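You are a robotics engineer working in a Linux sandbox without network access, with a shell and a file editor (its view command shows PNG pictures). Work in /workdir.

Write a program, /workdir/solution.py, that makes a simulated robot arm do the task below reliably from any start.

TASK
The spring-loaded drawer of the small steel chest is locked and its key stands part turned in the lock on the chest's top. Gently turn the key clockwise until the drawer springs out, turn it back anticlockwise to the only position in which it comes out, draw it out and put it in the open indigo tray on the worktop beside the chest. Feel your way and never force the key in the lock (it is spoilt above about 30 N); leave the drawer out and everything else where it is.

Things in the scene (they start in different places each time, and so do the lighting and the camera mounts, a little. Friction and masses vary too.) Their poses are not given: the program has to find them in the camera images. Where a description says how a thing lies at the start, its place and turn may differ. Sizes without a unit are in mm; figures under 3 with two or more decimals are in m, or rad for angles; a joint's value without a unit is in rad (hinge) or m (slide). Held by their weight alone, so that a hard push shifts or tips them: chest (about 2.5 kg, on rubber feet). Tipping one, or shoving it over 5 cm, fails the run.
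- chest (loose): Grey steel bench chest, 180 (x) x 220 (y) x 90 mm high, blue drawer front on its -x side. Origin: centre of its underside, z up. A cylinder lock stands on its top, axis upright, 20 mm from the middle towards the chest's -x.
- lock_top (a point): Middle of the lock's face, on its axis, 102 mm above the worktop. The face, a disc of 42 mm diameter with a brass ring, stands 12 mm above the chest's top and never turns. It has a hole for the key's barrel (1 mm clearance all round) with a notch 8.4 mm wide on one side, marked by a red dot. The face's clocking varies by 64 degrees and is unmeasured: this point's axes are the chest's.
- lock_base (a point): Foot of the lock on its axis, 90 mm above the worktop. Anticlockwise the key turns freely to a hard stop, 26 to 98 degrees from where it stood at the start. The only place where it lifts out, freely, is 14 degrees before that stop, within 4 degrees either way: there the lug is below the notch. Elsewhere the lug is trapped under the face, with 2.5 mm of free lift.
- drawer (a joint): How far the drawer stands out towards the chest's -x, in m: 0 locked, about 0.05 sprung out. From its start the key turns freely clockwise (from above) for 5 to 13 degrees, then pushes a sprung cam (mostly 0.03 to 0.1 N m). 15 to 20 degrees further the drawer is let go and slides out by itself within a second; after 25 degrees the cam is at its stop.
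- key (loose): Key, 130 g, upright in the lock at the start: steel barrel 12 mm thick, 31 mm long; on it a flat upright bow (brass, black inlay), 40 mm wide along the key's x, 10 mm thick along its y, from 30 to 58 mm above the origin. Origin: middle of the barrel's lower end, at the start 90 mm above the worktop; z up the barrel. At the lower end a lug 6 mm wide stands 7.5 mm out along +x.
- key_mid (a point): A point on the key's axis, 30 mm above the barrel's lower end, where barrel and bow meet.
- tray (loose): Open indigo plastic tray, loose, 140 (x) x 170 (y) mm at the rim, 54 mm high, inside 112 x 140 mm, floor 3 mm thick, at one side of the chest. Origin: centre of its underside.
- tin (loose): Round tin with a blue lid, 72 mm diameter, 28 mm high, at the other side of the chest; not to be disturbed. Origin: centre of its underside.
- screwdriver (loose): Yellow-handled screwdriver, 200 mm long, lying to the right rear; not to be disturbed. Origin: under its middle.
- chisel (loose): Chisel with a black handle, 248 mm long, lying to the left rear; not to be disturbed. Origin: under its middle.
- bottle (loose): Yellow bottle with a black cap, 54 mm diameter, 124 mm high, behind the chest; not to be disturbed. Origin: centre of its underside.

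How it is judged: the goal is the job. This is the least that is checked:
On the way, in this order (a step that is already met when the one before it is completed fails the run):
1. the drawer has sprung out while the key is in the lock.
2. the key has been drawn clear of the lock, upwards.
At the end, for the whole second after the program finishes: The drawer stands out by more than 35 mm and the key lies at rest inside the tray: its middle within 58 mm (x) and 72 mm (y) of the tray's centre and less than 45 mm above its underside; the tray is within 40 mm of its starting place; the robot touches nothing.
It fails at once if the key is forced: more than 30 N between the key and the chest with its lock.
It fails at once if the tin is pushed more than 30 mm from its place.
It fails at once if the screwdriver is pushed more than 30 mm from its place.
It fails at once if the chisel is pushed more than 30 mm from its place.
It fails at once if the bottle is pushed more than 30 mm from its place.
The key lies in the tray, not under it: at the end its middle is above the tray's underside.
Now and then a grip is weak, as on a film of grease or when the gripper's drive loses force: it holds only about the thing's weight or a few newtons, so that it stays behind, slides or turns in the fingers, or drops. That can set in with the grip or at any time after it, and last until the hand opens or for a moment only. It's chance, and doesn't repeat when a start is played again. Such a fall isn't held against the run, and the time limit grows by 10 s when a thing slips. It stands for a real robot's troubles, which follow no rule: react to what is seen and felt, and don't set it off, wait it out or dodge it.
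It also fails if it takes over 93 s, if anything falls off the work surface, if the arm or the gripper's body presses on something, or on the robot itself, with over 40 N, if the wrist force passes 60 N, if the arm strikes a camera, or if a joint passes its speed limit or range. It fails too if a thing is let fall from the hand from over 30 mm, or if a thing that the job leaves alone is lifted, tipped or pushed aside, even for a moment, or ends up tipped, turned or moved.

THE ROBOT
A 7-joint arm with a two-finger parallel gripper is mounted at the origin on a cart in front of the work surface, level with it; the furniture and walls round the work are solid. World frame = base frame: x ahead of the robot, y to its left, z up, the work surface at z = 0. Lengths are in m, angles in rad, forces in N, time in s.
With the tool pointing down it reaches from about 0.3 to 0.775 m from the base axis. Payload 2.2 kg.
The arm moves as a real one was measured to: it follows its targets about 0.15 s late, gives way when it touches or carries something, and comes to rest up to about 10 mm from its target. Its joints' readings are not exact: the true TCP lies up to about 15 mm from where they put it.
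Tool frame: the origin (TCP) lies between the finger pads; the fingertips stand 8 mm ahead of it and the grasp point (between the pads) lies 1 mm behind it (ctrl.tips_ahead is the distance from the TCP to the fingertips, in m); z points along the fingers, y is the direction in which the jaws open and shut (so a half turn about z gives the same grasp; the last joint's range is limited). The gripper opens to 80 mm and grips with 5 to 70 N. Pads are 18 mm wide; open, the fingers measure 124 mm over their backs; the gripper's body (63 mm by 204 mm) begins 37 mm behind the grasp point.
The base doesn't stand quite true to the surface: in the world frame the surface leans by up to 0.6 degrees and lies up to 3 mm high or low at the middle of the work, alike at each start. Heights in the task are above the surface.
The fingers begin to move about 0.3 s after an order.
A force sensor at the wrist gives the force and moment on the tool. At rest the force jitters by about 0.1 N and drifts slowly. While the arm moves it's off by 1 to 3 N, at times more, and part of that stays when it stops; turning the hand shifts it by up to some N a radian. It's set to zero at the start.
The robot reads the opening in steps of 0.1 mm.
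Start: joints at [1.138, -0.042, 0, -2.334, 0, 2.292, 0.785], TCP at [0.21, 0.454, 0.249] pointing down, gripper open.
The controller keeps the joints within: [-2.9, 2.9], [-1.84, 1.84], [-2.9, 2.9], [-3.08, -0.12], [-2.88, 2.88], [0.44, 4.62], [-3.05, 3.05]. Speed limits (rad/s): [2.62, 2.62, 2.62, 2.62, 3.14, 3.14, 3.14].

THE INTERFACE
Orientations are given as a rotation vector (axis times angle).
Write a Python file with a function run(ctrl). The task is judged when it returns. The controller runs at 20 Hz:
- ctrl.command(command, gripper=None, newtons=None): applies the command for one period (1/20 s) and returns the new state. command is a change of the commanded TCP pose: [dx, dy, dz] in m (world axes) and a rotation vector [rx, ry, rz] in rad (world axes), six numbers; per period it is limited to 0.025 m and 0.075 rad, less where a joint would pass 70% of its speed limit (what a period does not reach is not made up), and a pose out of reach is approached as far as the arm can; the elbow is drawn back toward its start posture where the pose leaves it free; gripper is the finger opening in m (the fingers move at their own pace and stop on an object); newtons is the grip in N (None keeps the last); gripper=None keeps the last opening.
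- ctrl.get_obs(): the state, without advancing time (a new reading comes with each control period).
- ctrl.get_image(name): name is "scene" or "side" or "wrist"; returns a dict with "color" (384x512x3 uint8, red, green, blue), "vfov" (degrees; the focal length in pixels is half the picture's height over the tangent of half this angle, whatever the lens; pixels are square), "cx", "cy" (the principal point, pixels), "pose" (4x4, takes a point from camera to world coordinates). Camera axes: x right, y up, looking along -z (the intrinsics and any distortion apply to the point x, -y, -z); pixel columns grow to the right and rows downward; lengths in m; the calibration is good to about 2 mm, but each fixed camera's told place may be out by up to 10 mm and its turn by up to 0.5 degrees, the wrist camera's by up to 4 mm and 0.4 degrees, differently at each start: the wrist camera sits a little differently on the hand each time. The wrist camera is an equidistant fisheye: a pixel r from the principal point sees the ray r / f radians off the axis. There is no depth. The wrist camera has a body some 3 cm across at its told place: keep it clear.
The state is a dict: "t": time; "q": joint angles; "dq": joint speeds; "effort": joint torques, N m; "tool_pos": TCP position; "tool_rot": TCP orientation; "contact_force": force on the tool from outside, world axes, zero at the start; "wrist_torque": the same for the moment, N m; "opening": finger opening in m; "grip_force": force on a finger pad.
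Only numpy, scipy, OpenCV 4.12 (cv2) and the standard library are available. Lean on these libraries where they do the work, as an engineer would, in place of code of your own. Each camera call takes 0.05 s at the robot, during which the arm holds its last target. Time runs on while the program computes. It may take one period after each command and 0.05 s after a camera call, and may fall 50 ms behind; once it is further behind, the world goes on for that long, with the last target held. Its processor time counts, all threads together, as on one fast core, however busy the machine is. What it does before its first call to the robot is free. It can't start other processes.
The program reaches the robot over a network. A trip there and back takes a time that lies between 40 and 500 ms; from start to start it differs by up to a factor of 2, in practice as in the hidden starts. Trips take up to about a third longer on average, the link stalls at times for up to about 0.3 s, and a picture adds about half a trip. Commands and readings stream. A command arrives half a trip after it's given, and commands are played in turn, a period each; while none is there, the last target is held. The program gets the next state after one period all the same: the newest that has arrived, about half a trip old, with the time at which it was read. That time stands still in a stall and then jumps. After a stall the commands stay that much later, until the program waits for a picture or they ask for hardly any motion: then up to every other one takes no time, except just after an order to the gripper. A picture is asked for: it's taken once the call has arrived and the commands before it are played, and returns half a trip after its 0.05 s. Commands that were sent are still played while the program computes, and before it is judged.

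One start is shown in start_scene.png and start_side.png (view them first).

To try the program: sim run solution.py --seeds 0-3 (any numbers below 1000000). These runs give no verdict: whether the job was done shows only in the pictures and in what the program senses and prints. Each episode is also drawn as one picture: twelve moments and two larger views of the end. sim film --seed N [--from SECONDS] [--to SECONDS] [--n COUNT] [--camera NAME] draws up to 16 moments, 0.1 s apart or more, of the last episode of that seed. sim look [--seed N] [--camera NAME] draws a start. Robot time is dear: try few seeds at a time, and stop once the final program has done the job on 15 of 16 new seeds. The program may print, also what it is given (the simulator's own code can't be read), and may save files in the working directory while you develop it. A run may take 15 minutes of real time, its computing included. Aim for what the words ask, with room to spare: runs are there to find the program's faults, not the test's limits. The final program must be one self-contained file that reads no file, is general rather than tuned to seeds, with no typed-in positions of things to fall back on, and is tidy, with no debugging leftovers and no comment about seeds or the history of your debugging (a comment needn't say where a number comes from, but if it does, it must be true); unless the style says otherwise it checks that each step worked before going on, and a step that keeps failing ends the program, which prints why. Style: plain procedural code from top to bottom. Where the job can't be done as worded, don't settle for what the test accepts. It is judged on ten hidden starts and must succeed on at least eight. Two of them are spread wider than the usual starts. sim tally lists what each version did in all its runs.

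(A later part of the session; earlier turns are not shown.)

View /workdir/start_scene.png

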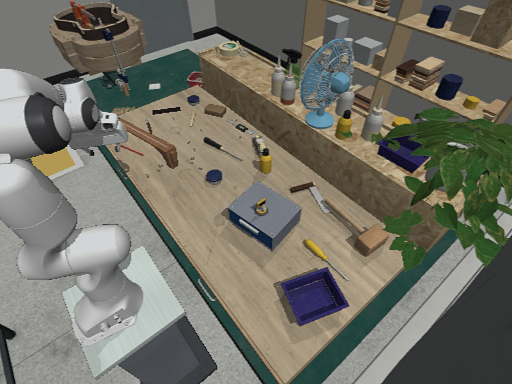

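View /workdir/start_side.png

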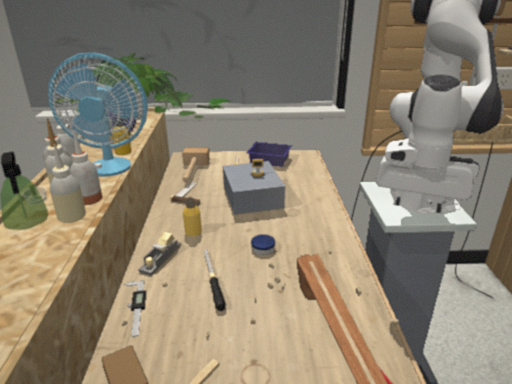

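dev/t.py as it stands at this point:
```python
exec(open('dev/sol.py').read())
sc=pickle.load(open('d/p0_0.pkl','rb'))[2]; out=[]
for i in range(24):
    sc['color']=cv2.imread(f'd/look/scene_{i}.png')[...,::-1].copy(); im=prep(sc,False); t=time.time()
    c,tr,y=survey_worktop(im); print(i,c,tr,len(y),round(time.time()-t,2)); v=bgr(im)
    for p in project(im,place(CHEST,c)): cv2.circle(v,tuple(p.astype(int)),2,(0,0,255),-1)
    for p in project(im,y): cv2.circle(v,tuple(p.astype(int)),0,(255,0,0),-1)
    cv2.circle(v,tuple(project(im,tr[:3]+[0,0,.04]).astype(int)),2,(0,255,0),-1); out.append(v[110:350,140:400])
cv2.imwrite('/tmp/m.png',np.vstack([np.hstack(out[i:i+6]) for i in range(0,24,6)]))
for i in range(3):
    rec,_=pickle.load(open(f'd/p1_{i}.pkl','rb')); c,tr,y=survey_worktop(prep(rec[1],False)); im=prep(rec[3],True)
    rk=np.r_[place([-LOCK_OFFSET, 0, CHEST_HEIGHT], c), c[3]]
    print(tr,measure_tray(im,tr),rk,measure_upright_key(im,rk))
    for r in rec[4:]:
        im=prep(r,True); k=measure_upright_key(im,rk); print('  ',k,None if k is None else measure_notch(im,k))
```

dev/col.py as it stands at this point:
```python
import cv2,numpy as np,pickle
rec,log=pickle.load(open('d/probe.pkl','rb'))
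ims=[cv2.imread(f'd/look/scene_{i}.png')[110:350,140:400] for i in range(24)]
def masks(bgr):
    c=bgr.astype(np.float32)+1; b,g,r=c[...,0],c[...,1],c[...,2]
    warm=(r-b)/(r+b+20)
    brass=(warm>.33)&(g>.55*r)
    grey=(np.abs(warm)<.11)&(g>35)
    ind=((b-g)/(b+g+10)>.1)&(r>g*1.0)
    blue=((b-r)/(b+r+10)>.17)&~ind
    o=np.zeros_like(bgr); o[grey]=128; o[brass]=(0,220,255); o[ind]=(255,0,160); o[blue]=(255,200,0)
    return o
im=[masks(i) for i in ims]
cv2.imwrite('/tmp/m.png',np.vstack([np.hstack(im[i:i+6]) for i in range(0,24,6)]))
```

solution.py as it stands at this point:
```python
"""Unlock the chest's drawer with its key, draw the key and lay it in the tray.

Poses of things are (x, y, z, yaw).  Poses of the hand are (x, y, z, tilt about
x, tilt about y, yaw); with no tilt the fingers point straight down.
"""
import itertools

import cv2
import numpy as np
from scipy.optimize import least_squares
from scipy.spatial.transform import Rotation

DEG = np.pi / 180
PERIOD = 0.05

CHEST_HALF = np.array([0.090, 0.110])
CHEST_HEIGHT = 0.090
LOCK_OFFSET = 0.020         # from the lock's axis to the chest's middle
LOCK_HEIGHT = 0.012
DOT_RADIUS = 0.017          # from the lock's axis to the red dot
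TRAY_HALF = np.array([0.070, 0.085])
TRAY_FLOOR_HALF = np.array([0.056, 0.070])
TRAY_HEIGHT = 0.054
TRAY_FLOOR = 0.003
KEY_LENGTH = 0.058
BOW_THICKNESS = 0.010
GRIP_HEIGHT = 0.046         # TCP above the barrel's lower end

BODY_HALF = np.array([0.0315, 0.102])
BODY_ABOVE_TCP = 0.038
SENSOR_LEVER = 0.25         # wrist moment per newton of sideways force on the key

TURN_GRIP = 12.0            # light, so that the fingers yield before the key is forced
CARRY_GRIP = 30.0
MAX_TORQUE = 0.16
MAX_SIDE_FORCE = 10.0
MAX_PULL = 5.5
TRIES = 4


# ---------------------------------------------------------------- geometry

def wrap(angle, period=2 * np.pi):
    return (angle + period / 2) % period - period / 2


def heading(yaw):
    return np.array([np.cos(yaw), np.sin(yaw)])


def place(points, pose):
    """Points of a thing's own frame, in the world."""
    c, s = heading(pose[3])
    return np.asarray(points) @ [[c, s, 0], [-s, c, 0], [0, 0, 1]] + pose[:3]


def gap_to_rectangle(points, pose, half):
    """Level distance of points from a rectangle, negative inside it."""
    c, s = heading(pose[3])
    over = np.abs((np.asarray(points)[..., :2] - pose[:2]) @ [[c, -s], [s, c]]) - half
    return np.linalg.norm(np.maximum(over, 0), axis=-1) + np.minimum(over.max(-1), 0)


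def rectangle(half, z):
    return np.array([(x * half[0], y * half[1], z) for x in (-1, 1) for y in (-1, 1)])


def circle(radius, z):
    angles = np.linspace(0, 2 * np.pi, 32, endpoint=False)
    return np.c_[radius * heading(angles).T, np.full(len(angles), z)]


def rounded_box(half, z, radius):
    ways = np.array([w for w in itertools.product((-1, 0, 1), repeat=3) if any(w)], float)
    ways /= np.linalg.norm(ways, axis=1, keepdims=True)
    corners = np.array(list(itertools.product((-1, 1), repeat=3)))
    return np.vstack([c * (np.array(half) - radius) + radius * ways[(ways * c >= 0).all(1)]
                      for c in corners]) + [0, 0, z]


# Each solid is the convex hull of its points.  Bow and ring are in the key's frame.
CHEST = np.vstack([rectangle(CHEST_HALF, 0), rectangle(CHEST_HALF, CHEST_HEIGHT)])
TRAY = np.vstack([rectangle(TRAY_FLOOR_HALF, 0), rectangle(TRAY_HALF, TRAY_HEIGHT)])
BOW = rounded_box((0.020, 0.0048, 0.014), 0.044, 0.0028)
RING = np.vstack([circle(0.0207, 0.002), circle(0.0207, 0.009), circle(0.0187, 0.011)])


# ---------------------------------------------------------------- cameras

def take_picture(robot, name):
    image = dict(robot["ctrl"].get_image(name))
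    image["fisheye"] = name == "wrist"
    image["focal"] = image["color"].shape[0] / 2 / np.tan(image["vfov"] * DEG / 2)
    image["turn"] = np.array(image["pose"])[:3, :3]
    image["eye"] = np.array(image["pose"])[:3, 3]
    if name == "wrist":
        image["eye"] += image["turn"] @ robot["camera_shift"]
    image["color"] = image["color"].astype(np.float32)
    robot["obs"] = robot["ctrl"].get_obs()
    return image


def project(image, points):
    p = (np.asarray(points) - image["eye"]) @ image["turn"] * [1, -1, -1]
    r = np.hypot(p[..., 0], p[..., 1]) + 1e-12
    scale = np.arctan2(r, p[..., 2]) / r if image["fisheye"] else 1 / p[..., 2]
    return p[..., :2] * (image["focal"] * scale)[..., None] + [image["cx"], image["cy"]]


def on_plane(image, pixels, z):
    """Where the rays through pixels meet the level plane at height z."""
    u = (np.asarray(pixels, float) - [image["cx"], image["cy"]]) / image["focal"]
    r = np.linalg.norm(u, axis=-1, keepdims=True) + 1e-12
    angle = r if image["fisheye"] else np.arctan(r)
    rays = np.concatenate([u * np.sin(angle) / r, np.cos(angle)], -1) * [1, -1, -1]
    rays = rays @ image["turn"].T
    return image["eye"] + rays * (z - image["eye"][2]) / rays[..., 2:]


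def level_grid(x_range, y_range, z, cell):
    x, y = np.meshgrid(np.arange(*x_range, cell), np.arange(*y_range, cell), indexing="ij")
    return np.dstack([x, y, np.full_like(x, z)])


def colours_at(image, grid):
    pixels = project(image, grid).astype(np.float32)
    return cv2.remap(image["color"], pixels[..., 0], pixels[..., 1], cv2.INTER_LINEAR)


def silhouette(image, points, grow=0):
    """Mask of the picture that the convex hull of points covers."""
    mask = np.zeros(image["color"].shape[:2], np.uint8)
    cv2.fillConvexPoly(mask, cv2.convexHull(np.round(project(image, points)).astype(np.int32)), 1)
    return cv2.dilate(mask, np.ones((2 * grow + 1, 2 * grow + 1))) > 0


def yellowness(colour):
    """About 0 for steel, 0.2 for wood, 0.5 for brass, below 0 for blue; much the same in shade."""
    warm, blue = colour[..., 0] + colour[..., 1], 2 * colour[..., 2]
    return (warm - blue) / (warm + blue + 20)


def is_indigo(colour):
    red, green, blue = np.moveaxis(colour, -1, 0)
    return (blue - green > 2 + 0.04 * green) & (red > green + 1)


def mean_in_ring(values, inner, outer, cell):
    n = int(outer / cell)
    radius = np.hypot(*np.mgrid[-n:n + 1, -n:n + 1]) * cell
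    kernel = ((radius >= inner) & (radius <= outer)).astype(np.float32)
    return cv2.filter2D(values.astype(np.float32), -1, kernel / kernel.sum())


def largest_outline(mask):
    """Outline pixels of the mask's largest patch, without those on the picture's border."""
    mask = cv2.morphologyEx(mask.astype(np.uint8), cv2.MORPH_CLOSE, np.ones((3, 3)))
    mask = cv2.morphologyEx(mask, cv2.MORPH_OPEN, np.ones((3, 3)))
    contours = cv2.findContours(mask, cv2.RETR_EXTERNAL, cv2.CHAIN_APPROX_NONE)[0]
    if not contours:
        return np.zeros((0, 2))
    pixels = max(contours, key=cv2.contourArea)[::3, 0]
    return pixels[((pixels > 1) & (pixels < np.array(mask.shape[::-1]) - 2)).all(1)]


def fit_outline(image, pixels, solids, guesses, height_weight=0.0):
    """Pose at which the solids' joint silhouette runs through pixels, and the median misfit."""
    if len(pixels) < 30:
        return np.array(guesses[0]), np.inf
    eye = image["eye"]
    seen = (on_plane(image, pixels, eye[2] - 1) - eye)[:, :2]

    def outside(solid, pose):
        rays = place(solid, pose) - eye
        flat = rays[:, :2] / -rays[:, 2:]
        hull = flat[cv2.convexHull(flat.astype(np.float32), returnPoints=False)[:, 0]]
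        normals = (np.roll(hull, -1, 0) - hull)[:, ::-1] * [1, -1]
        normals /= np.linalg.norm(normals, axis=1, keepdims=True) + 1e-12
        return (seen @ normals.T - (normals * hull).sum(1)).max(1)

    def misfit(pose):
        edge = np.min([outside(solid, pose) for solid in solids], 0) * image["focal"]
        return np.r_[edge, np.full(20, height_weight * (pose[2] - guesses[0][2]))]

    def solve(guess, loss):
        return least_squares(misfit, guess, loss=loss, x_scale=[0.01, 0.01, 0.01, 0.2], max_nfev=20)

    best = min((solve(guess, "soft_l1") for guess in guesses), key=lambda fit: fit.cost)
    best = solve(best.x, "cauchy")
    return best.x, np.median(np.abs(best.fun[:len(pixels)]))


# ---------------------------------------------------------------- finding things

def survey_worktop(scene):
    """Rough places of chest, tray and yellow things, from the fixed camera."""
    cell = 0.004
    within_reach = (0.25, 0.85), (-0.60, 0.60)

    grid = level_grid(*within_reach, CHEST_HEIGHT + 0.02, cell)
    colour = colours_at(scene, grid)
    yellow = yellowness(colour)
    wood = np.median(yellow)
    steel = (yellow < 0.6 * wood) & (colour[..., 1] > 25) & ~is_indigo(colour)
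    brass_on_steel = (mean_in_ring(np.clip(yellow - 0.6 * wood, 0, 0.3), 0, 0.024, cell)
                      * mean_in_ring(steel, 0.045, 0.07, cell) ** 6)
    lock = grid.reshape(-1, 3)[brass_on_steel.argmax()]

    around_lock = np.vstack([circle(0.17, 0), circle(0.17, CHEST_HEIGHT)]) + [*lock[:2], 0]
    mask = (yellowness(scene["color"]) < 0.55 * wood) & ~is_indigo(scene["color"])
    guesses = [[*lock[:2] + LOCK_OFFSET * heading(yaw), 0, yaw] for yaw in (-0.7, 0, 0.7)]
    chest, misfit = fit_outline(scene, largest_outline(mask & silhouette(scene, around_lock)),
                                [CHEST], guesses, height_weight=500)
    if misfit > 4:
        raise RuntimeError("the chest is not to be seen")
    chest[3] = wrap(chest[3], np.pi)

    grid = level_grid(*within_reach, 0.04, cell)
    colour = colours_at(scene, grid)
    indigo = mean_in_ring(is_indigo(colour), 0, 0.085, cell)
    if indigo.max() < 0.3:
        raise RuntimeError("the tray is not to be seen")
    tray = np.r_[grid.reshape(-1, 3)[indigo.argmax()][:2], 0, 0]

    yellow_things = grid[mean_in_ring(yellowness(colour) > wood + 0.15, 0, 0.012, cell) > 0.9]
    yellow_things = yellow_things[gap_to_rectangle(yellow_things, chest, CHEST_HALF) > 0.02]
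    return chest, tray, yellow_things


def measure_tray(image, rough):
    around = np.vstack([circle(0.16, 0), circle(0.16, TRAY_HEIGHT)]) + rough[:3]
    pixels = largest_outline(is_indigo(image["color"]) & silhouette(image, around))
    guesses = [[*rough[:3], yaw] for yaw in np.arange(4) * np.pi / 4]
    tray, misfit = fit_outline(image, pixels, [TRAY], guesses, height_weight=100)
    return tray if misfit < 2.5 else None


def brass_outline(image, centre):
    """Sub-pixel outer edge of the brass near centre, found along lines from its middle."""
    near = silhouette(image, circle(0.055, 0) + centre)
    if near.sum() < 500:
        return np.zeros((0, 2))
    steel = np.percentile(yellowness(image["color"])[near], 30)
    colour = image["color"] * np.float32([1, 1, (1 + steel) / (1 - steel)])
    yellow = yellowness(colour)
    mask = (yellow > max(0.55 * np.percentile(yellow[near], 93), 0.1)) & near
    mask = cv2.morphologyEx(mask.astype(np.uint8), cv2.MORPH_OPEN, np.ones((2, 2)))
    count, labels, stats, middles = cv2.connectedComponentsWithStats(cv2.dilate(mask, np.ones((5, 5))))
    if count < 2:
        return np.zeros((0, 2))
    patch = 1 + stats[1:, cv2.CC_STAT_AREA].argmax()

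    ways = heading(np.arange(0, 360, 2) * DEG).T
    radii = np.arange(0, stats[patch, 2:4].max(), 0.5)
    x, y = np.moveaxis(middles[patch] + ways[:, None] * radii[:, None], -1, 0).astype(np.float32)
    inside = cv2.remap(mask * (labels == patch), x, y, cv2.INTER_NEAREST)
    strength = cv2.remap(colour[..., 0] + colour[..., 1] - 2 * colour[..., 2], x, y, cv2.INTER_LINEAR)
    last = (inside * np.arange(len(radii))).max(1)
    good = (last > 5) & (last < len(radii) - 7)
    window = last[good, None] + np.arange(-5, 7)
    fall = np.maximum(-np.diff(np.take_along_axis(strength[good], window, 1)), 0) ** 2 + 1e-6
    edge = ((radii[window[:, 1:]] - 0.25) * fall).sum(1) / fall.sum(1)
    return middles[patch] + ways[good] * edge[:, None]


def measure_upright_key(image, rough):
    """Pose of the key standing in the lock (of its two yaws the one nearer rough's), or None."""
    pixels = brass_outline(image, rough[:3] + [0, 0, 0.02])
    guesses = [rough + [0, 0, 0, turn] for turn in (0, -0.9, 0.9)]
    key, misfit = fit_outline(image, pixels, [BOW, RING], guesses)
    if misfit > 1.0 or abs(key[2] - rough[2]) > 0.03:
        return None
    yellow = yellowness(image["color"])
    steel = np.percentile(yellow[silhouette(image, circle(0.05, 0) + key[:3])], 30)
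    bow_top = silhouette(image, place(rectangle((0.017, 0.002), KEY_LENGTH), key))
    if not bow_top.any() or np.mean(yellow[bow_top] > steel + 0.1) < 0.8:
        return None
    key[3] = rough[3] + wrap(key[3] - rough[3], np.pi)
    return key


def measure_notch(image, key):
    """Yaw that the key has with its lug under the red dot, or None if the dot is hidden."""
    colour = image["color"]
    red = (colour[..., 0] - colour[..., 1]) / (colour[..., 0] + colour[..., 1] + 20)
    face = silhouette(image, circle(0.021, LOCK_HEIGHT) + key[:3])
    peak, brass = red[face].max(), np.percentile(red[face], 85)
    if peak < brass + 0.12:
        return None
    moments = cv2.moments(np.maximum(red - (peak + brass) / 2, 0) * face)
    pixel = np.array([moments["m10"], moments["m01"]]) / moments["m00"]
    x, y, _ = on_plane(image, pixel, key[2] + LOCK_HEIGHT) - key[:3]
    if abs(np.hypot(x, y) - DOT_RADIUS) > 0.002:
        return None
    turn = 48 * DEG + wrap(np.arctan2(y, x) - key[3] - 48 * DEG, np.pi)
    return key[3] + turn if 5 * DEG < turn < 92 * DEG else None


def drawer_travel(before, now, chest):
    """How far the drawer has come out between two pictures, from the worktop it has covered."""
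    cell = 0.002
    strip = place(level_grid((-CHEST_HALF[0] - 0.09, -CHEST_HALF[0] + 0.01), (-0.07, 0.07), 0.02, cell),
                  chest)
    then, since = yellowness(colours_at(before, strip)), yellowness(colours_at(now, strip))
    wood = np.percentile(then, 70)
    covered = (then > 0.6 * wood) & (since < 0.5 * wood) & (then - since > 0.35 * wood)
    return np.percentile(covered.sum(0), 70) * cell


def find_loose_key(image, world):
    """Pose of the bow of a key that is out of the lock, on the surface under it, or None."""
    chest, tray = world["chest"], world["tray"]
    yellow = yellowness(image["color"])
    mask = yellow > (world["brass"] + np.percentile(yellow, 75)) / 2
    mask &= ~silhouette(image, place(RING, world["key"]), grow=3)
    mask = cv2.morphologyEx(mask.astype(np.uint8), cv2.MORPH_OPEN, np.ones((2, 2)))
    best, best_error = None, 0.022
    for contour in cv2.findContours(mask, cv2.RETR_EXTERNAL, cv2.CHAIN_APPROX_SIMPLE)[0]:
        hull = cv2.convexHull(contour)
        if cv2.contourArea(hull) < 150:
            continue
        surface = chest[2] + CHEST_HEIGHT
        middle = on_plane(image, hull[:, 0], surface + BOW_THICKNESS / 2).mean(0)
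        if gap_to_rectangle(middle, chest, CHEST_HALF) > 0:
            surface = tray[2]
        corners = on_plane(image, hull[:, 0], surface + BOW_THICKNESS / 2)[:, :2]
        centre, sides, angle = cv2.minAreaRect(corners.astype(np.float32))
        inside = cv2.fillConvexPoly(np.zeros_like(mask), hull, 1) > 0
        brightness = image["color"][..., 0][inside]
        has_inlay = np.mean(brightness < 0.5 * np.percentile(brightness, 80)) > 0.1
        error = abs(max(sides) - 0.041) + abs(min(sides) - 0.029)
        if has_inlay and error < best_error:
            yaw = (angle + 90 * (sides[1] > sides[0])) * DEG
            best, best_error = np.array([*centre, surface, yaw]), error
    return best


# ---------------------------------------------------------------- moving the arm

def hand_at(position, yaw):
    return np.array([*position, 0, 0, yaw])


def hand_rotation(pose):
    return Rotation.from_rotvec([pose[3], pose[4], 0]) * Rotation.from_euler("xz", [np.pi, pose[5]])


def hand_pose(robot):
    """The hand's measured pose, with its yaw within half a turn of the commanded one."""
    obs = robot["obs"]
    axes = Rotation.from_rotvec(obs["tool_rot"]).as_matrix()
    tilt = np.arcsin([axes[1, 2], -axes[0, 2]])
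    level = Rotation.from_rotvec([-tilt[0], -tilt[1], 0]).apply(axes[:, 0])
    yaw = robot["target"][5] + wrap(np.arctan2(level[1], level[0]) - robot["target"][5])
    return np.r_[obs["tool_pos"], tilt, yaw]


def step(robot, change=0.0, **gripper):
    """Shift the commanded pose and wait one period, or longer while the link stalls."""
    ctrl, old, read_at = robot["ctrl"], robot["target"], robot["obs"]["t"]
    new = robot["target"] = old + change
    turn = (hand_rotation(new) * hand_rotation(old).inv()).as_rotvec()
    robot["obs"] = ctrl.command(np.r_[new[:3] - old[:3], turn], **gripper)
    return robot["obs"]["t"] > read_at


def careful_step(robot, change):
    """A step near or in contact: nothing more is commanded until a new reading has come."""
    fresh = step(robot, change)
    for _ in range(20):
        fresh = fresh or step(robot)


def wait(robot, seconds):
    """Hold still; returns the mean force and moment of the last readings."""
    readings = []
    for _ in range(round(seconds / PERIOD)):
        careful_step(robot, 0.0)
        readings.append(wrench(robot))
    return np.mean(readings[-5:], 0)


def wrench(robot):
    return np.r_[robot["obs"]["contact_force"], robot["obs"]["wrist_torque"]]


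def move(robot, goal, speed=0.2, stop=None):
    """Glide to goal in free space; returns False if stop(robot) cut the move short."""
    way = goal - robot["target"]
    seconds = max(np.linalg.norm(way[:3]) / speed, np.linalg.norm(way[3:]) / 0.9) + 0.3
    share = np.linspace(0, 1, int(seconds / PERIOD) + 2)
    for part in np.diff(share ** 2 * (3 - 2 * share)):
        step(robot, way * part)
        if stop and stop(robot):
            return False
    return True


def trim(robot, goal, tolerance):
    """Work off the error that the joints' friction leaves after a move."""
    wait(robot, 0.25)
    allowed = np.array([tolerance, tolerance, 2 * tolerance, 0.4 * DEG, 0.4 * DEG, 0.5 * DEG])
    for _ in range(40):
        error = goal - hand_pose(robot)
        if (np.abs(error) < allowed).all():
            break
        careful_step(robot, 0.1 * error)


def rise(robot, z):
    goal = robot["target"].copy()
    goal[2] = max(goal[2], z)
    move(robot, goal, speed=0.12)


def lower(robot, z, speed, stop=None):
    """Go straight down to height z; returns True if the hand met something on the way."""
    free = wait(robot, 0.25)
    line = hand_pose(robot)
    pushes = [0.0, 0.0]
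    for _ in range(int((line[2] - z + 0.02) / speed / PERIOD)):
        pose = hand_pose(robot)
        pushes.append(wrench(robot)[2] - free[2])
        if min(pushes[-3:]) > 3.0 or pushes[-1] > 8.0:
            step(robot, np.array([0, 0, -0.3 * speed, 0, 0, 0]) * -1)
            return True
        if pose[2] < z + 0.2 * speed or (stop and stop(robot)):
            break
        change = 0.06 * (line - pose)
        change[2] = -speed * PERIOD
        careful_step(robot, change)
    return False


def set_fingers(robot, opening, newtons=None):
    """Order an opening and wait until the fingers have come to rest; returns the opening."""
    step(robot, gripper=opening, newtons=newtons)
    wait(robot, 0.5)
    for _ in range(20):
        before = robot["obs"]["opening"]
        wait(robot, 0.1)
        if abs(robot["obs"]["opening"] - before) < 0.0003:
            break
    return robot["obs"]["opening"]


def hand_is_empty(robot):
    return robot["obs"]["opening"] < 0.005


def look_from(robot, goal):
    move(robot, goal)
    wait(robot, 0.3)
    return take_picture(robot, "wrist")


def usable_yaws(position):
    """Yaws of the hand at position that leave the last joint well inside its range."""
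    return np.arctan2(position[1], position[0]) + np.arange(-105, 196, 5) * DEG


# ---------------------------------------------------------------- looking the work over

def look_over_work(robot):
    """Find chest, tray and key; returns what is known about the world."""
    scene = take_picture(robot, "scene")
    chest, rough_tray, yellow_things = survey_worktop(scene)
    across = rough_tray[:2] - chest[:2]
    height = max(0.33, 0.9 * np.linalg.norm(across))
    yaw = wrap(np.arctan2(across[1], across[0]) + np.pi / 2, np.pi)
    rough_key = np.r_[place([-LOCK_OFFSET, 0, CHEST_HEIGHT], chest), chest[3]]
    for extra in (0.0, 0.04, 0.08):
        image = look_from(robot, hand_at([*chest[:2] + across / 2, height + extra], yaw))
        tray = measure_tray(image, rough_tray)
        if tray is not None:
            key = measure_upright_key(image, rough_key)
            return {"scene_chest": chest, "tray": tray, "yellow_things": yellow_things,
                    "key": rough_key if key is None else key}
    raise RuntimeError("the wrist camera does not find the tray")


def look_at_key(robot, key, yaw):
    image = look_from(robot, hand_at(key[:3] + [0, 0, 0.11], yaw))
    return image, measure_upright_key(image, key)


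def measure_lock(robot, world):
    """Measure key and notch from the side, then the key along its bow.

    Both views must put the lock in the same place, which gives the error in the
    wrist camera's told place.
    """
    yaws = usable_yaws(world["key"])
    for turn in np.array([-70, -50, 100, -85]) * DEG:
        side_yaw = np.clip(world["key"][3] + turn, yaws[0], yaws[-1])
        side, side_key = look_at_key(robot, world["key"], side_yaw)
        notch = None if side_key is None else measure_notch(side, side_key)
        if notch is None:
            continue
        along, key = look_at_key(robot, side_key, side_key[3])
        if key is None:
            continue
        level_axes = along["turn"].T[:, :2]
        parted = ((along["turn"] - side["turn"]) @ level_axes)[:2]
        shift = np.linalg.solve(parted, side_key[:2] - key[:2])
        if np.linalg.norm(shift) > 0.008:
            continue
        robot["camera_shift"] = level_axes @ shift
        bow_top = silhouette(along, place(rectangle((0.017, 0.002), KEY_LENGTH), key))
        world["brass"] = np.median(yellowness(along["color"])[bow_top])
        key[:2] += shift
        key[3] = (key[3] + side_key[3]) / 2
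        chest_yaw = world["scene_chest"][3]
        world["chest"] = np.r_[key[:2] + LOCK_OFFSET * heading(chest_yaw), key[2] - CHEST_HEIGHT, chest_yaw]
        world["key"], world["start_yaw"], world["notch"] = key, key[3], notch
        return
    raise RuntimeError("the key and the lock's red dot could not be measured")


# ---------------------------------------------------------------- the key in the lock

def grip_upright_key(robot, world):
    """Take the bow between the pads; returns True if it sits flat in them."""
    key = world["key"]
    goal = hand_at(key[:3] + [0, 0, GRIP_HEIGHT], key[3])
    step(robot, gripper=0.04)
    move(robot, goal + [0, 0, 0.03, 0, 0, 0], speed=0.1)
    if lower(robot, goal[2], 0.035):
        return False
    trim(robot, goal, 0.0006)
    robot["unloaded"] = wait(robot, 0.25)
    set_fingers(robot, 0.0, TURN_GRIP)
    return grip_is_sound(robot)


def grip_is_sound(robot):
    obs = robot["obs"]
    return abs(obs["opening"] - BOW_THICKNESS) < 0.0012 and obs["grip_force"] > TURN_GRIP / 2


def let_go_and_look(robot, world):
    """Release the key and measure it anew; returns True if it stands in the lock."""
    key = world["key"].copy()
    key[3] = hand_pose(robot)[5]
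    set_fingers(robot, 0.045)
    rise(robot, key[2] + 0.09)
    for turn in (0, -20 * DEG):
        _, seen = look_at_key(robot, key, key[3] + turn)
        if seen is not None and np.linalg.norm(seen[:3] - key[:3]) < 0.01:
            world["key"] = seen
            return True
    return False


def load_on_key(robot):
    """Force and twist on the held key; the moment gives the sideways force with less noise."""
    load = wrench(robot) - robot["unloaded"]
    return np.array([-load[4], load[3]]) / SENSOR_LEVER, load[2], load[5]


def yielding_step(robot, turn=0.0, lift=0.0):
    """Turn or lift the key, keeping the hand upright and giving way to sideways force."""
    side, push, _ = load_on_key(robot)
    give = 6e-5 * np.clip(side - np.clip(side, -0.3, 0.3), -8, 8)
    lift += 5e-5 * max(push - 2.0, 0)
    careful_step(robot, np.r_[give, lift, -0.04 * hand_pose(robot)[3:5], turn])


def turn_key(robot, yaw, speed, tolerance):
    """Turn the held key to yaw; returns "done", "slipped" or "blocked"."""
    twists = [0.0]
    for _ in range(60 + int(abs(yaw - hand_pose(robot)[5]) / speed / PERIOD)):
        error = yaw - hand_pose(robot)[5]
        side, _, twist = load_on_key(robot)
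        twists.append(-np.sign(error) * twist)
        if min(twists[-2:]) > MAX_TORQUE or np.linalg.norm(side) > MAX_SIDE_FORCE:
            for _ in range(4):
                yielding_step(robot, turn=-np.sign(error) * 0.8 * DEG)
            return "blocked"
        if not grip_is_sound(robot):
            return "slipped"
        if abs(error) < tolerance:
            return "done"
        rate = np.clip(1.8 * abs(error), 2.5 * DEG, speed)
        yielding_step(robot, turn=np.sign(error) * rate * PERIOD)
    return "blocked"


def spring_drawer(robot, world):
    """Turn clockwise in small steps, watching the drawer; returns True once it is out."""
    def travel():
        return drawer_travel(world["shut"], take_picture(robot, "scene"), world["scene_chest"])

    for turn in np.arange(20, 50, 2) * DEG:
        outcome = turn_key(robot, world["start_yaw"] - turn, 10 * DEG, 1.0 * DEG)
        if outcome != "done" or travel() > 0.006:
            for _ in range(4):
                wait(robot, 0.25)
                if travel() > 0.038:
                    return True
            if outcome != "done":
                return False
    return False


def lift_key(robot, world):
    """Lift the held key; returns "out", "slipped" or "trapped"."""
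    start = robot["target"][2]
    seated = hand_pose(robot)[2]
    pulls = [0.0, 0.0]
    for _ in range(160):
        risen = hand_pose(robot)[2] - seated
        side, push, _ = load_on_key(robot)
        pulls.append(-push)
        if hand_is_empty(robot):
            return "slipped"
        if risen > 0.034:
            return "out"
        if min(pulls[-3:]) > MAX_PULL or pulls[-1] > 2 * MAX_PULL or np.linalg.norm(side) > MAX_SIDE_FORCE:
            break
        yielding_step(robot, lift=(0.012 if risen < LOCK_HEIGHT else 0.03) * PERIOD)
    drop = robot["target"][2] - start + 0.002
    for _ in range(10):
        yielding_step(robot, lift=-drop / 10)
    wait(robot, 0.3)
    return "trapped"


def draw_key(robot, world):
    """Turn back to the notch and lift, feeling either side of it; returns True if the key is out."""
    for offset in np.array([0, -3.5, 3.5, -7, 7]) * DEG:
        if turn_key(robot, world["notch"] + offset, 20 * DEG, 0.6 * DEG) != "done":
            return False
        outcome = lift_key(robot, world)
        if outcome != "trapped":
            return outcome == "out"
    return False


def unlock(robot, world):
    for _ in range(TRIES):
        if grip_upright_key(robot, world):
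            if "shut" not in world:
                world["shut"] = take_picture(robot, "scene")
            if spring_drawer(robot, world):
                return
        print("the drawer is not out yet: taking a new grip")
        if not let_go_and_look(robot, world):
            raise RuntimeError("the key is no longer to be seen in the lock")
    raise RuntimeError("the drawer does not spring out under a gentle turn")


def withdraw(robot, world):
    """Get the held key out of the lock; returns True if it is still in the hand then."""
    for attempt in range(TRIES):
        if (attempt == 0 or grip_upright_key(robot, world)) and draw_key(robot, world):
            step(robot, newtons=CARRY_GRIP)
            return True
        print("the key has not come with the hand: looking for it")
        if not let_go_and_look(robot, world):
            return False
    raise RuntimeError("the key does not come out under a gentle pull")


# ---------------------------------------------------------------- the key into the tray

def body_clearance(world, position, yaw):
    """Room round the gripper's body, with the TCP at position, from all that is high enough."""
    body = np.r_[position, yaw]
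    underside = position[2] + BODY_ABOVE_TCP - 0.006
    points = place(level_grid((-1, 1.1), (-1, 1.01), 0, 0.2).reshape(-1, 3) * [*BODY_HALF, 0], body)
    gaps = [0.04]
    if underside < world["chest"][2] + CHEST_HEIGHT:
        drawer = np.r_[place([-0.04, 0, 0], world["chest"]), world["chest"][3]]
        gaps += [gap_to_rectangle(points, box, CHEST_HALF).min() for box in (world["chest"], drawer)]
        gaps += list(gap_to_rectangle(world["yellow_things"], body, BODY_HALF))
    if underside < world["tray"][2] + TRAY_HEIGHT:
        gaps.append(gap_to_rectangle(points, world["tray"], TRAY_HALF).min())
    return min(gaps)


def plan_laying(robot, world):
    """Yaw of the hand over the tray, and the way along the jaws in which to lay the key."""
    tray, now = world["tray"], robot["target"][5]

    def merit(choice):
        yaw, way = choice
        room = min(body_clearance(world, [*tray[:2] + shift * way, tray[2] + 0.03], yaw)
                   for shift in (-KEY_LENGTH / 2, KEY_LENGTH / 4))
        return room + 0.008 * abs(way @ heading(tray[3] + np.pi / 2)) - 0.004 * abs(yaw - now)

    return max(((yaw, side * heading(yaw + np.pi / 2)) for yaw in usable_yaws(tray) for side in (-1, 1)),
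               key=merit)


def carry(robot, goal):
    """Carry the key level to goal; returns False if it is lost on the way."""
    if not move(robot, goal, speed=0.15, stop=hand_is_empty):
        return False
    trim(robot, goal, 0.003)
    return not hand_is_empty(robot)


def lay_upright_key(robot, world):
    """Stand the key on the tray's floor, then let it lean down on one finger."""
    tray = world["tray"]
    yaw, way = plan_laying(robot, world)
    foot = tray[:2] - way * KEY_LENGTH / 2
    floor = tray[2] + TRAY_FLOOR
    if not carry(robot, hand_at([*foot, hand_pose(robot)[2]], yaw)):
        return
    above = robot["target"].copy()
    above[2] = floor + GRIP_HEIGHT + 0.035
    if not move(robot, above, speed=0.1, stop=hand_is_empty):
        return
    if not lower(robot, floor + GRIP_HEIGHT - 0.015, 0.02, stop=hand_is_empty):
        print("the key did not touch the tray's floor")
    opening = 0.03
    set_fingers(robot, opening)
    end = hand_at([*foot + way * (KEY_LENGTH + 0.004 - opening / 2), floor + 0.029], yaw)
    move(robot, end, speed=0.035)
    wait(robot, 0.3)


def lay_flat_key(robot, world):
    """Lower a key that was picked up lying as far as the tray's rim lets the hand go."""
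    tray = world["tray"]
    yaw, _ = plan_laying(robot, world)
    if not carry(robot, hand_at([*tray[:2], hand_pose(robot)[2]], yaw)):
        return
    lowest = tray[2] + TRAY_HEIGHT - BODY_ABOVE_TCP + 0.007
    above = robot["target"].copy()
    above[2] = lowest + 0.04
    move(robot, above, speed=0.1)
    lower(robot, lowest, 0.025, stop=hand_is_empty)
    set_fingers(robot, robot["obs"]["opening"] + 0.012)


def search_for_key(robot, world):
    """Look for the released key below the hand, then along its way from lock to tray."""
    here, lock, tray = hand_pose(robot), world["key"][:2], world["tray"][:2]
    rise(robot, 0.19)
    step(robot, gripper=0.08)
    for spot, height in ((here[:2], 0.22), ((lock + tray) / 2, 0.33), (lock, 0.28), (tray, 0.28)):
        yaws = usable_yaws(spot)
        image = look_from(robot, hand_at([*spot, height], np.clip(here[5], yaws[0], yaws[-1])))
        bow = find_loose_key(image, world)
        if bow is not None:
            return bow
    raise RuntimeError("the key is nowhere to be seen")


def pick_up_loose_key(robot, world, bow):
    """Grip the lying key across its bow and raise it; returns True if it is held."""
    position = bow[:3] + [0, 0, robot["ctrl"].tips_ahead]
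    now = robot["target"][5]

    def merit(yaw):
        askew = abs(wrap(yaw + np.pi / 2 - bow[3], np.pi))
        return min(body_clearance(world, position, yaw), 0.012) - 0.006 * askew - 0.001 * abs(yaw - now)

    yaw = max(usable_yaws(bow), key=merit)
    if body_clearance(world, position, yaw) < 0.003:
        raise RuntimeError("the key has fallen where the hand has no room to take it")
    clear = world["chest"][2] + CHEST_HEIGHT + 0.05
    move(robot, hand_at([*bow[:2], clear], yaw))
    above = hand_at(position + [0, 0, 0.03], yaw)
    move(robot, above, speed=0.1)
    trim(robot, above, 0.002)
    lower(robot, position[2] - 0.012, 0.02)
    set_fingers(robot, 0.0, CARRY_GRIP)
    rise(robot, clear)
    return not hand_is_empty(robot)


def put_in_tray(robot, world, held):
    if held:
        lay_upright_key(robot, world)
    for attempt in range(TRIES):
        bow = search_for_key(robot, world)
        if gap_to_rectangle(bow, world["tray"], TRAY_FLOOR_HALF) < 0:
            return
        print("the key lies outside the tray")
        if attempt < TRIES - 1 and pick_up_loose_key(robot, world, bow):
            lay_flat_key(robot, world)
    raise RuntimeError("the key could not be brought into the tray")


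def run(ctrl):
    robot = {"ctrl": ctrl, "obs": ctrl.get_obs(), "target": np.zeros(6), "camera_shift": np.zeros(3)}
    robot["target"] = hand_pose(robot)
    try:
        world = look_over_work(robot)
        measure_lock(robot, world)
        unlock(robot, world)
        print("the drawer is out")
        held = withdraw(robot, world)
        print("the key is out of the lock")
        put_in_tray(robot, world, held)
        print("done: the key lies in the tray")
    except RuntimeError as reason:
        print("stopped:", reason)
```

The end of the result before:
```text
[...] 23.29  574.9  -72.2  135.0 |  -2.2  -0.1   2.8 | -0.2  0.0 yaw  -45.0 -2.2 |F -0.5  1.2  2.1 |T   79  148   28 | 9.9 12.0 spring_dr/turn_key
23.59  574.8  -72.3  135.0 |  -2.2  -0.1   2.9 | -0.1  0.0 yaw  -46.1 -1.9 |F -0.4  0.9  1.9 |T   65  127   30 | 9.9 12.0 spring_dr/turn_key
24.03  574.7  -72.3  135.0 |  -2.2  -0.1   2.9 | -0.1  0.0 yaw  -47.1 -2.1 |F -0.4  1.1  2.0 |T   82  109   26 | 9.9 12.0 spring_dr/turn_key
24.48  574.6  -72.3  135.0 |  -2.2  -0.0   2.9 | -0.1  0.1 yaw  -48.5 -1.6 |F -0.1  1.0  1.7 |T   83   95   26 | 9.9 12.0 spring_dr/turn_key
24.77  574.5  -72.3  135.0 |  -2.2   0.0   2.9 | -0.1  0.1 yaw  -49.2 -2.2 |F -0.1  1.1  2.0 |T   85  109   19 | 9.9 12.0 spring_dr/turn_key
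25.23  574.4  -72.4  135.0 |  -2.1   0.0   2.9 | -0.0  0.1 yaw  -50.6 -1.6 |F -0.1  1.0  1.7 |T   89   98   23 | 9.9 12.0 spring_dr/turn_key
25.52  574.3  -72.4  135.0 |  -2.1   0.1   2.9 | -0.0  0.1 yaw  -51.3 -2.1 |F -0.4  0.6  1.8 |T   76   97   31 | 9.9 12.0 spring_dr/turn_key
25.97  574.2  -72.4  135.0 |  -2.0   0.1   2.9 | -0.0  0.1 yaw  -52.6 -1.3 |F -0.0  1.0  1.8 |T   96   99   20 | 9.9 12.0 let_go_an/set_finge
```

```bash
cd /workdir; cat > dev/v.py <<'E'
exec(open('dev/sol.py').read())
rows=[]
for i in sys.argv[1:]:
    rec,log,w,ev=load(i); row=[]
    W=[r for r in rec if r['name']=='wrist']; E=[e for e in ev if e[1]=='measure_upright_key']
    print(i,[(e[1][8:],e[2]) for e in ev if e[1] in('measure_upright_key','measure_notch')][:5])
    for im,e in list(zip(W,E))[:4]:
        k=w['key'] if e[2] is None else e[2]
        v=cv2.resize(bgr(im),None,fx=3,fy=3)
        for q in brass_outline(im,k[:3]+[0,0,.02]): cv2.circle(v,tuple((q*3+1).round().astype(int)),1,(255,0,0),-1)
        for S in (BOW,RING): cv2.polylines(v,[cv2.convexHull((project(im,place(S,k))*3+1).round().astype(np.int32))],True,(0,255,0))
        row.append(cv2.getRectSubPix(v,(450,450),tuple(np.round(3*project(im,k[:3]+[0,0,.03]))+.5)))
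    rows.append(np.hstack(row+[row[0]*0]*(4-len(row))))
cv2.imwrite('/tmp/m.png',np.vstack(rows))
E
python3 dev/v.py 0 1
```

View /tmp/m.png

```text
0 [('upright_key', array([ 0.5379, -0.074 ,  0.078 ,  0.0677])), ('upright_key', array([ 0.5421, -0.0582,  0.0926,  0.1109])), ('notch', np.float64(0.6997396543019438)), ('upright_key', array([ 0.5414, -0.0605,  0.0933,  0.1102]))]
1 [('upright_key', array([ 0.5746, -0.0854,  0.0727, -0.2241])), ('upright_key', array([ 0.5736, -0.0682,  0.0821,  0.0313])), ('notch', np.float64(0.6027114301795311)), ('upright_key', array([ 0.5762, -0.068 ,  0.0898, -0.086 ])), ('upright_key', array([ 0.5779, -0.07  ,  0.0909, -0.4438]))]
```

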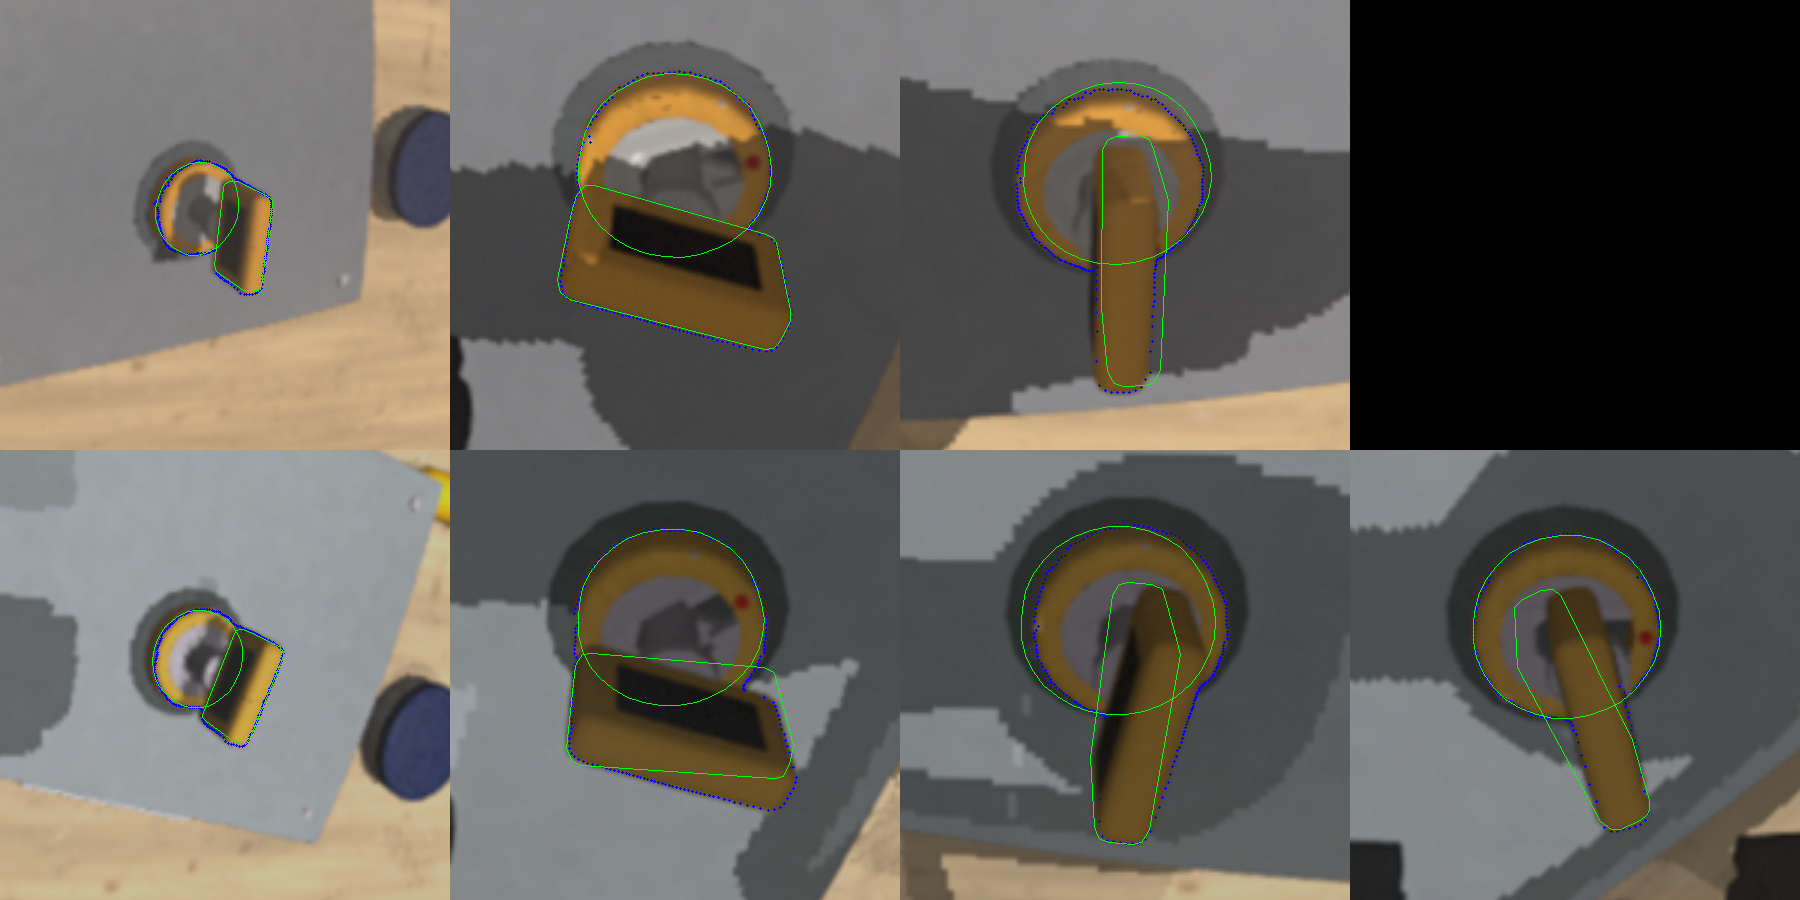

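```bash
cd /workdir; python3 - <<'E'
s=open('solution.py').read()
a=s.index('    def misfit(pose):'); b=s.index('# ---------------------------------------------------------------- finding things')
s=s[:a]+'''    def misfit(pose):
        return np.min([outside(solid, pose) for solid in solids], 0) * image["focal"]

    def solve(guess, outlier):
        def residuals(pose):
            edge = misfit(pose)
            edge /= np.hypot(1, edge / outlier)
            return np.r_[edge, height_weight * (pose[2] - guesses[0][2])]
        return least_squares(residuals, guess, x_scale=[0.01, 0.01, 0.01, 0.2], ftol=1e-3, max_nfev=40)

    fits = [solve(solve(guess, 30).x, 5) for guess in guesses]
    pose = solve(min(fits, key=lambda fit: fit.cost).x, 1.5).x
    return pose, np.abs(misfit(pose))


'''+s[b:]
s=s.replace("runs through pixels, and the median misfit.","runs through pixels, and each pixel's misfit.")
s=s.replace("return np.array(guesses[0]), np.inf","return np.array(guesses[0]), np.array([1e3])")
s=s.replace("height_weight=500)\n    if misfit > 4:","height_weight=2000)\n    if np.median(misfit) > 4:")
s=s.replace("height_weight=100)\n    return tray if misfit < 2.5","height_weight=400)\n    return tray if np.median(misfit) < 2.5")
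s=s.replace("def measure_upright_key(image, rough):","def measure_upright_key(image, rough, max_misfit):")
s=s.replace("if misfit > 1.0 or abs(key[2]","if np.percentile(misfit, 80) > max_misfit or abs(key[2]")
s=s.replace("key = measure_upright_key(image, rough_key)","key = measure_upright_key(image, rough_key, 1.5)")
s=s.replace("def look_at_key(robot, key, yaw):","def look_at_key(robot, key, yaw, max_misfit=1.5):").replace("measure_upright_key(image, key)\n","measure_upright_key(image, key, max_misfit)\n")
s=s.replace("look_at_key(robot, key, key[3] + turn)","look_at_key(robot, key, key[3] + turn, max_misfit=6)")
s=s.replace("for turn in np.arange(20, 50, 2) * DEG:","for turn in np.arange(25, 68, 2.5) * DEG:")
s=s.replace("np.clip(1.8 * abs(error), 2.5 * DEG, speed)","np.clip(1.8 * abs(error), 4 * DEG, speed)")
s=s.replace("np.array([0, 0, -0.3 * speed, 0, 0, 0]) * -1","np.array([0, 0, 0.3 * speed, 0, 0, 0])")
s=s.replace("        key[:2] += shift\n        key[3] = (key[3] + side_key[3]) / 2\n","        key = np.r_[key[:2] + shift, key[2], (key[3] + side_key[3]) / 2]\n")
s=s.replace("        if key is None:\n            continue\n        level","        if key is None or abs(key[3] - side_key[3]) > 4 * DEG:\n            continue\n        level")
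open('solution.py','w').write(s)
E
cat > dev/t.py <<'E'
exec(open('dev/sol.py').read())
import solution as S
_f=S.fit_outline; M=[]
def f(*a,**k):
    t=time.time(); r=_f(*a,**k); M.append(np.r_[np.percentile(r[1],[50,80]),time.time()-t]); return r
S.fit_outline=f
sc=pickle.load(open('d/p0_0.pkl','rb'))[2]; out=[]
for i in range(24):
    sc['color']=cv2.imread(f'd/look/scene_{i}.png')[...,::-1].copy(); im=prep(sc,False); t=time.time()
    c,tr,y=survey_worktop(im); print(i,c,M[-1])
for i in range(3):
    rec,_=pickle.load(open(f'd/p1_{i}.pkl','rb')); c,tr,y=survey_worktop(prep(rec[1],False)); im=prep(rec[3],True)
    rk=np.r_[place([-LOCK_OFFSET, 0, CHEST_HEIGHT], c), c[3]]
    print(measure_tray(im,tr),M[-1],measure_upright_key(im,rk,1.5),M[-1])
    for r in rec[4:]:
        im=prep(r,True); k=measure_upright_key(im,rk+[.01,-.012,-.015,.3],1.5); print('  ',k,M[-1],None if k is None else measure_notch(im,k))
rec,log,w,ev=load(1)
for im in rec:
    if im['name']=='wrist': k=measure_upright_key(im,w['key'],6); print(k,M[-1],None if k is None else measure_notch(im,k))
E
OMP_NUM_THREADS=1 python3 dev/t.py
```

```text
0 [ 0.5719  0.0708 -0.0002 -0.2222] [0.3944 0.9499 0.0384]
1 [ 0.5167 -0.0674 -0.0001  0.1413] [0.9482 2.7035 0.0549]
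2 [ 0.5156 -0.0073 -0.0002 -0.2138] [0.8983 1.5055 0.0388]
3 [ 0.5419 -0.1058 -0.0001 -0.1131] [1.5465 2.8646 0.0393]
4 [ 0.5658 -0.0655 -0.0002 -0.2374] [1.2228 2.0872 0.0423]
5 [ 0.4993  0.0769 -0.0002 -0.1166] [1.1558 2.0296 0.0414]
6 [ 0.5043 -0.0857 -0.0001 -0.1137] [1.1107 2.2915 0.0437]
7 [ 0.4678  0.008  -0.0001 -0.1314] [0.8968 2.5853 0.0394]
8 [ 0.5036  0.1008 -0.0001  0.0533] [1.4177 3.0117 0.0457]
9 [ 0.4717 -0.1242 -0.0003  0.1022] [0.5814 1.0036 0.0329]
10 [ 0.4869 -0.1251 -0.0003 -0.1698] [0.8762 1.4066 0.0371]
11 [ 0.4443  0.0233 -0.0001 -0.2432] [0.908  3.4533 0.0649]
12 [ 0.6016 -0.0699 -0.0002 -0.2233] [1.0373 1.9203 0.0427]
13 [ 0.6393  0.0429 -0.0001 -0.1465] [0.444  0.8018 0.0364]
14 [ 0.509   0.0222 -0.0001  0.0647] [1.3702 2.9919 0.0652]
15 [ 0.4786 -0.0219 -0.0002 -0.2066] [0.8234 1.4245 0.0356]
16 [ 0.4613  0.0394 -0.0001 -0.1398] [1.5416 4.1448 0.053 ]
17 [ 0.5701 -0.1037 -0.0002 -0.0935] [1.0396 2.4756 0.0487]
18 [ 0.5637  0.077  -0.0001 -0.2612] [1.1433 3.8054 0.0435]
19 [ 0.5812  0.0179 -0.0001 -0.2896] [1.2981 3.8593 0.0459]
20 [ 0.5674  0.0561 -0.0002  0.006 ] [0.851  1.6513 0.0355]
21 [ 0.5723 -0.0378 -0.0001 -0.3118] [1.5443 3.347  0.0454]
22 [ 0.51   -0.1483 -0.0002  0.0177] [1.5603 2.5744 0.0412]
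23 [ 0.5043 -0.0667 -0.0002 -0.2483] [0.8854 2.0762 0.0432]
[ 0.5632  0.3259 -0.0002  1.4986] [0.4109 0.8056 0.094 ] [ 0.5372 -0.074   0.0781  0.0695] [0.4784 0.9469 0.103 ]
   [ 0.5389 -0.0591  0.0933  0.0952] [0.3184 0.585  0.1116] 0.709344071406312
   [ 0.5393 -0.0585  0.0921  0.0753] [0.2801 0.4935 0.0885] 0.7060441177218959
   [ 0.5401 -0.0592  0.0921  0.0881] [0.3405 0.7475 0.108 ] None
   [ 0.5386 -0.0621  0.0919  0.0823] [0.2905 0.6063 0.0706] None
   [ 0.5425 -0.0583  0.093   0.1   ] [0.2658 0.57   0.0626] 0.7209749678737307
   [ 0.5396 -0.0586  0.0932  0.0983] [0.2888 0.6666 0.1357] 0.7138010533348182
[ 0.5811  0.2331 -0.0042 -0.4433] [0.2835 0.5089 0.0549] [ 0.5737 -0.0856  0.0723 -0.2204] [0.4186 1.0459 0.1004]
   [ 0.5738 -0.0699  0.0873 -0.1884] [0.1932 0.5151 0.0814] 0.7104003248865318
   [ 0.5756 -0.07    0.0884 -0.2226] [0.2285 0.4588 0.0731] 0.7011892007561578
   [ 0.5758 -0.0715  0.0873 -0.2226] [0.3356 0.721  0.0716] None
   [ 0.576  -0.07    0.0878 -0.2167] [0.2994 0.7364 0.0582] None
   [ 0.5749 -0.0703  0.0891 -0.205 ] [0.2174 0.5558 0.0677] 0.6859699557196928
   [ 0.5748 -0.0704  0.0878 -0.2217] [0.3299 0.6776 0.0659] None
[ 0.5873 -0.3966  0.0011  0.2994] [0.3594 0.6655 0.0801] [ 0.4346  0.033   0.0867 -0.2249] [0.2744 0.4067 0.0746]
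   [ 0.4371  0.0382  0.0912 -0.2118] [0.2174 0.4206 0.0916] 0.15653223791802823
   [ 0.4378  0.0394  0.0917 -0.2366] [0.2213 0.4151 0.0629] None
   [ 0.4386  0.0395  0.0923 -0.2174] [0.3534 0.8472 0.1237] 0.1211196283415718
   [ 0.4419  0.038   0.0913 -0.237 ] [0.3927 1.1294 0.0693] None
   [ 0.4377  0.0431  0.0912 -0.2317] [0.2592 0.5274 0.1748] 0.15104835285988466
   [ 0.4379  0.0397  0.0921 -0.2214] [0.261  0.4974 0.0754] None
[ 0.5745 -0.0855  0.0727 -0.2241] [0.4556 1.0823 0.0576] None
[ 0.5742 -0.0706  0.0894 -0.2089] [0.4274 0.807  0.0628] 0.6829559369776974
[ 0.5761 -0.0706  0.0899 -0.2031] [0.2943 0.5603 0.0639] None
[ 0.5779 -0.07    0.091  -0.443 ] [0.3511 0.8528 0.0699] 0.6891780743630758
[ 0.5779 -0.0702  0.0909 -0.4459] [0.3624 0.8558 0.0684] 0.6896782947450573
[ 0.5778 -0.0701  0.0907 -0.45  ] [0.3642 1.0707 0.0745] 0.6854197447696109
[ 0.5778 -0.0701  0.0906 -0.4475] [0.3667 1.0295 0.0725] 0.6880050410035399
```

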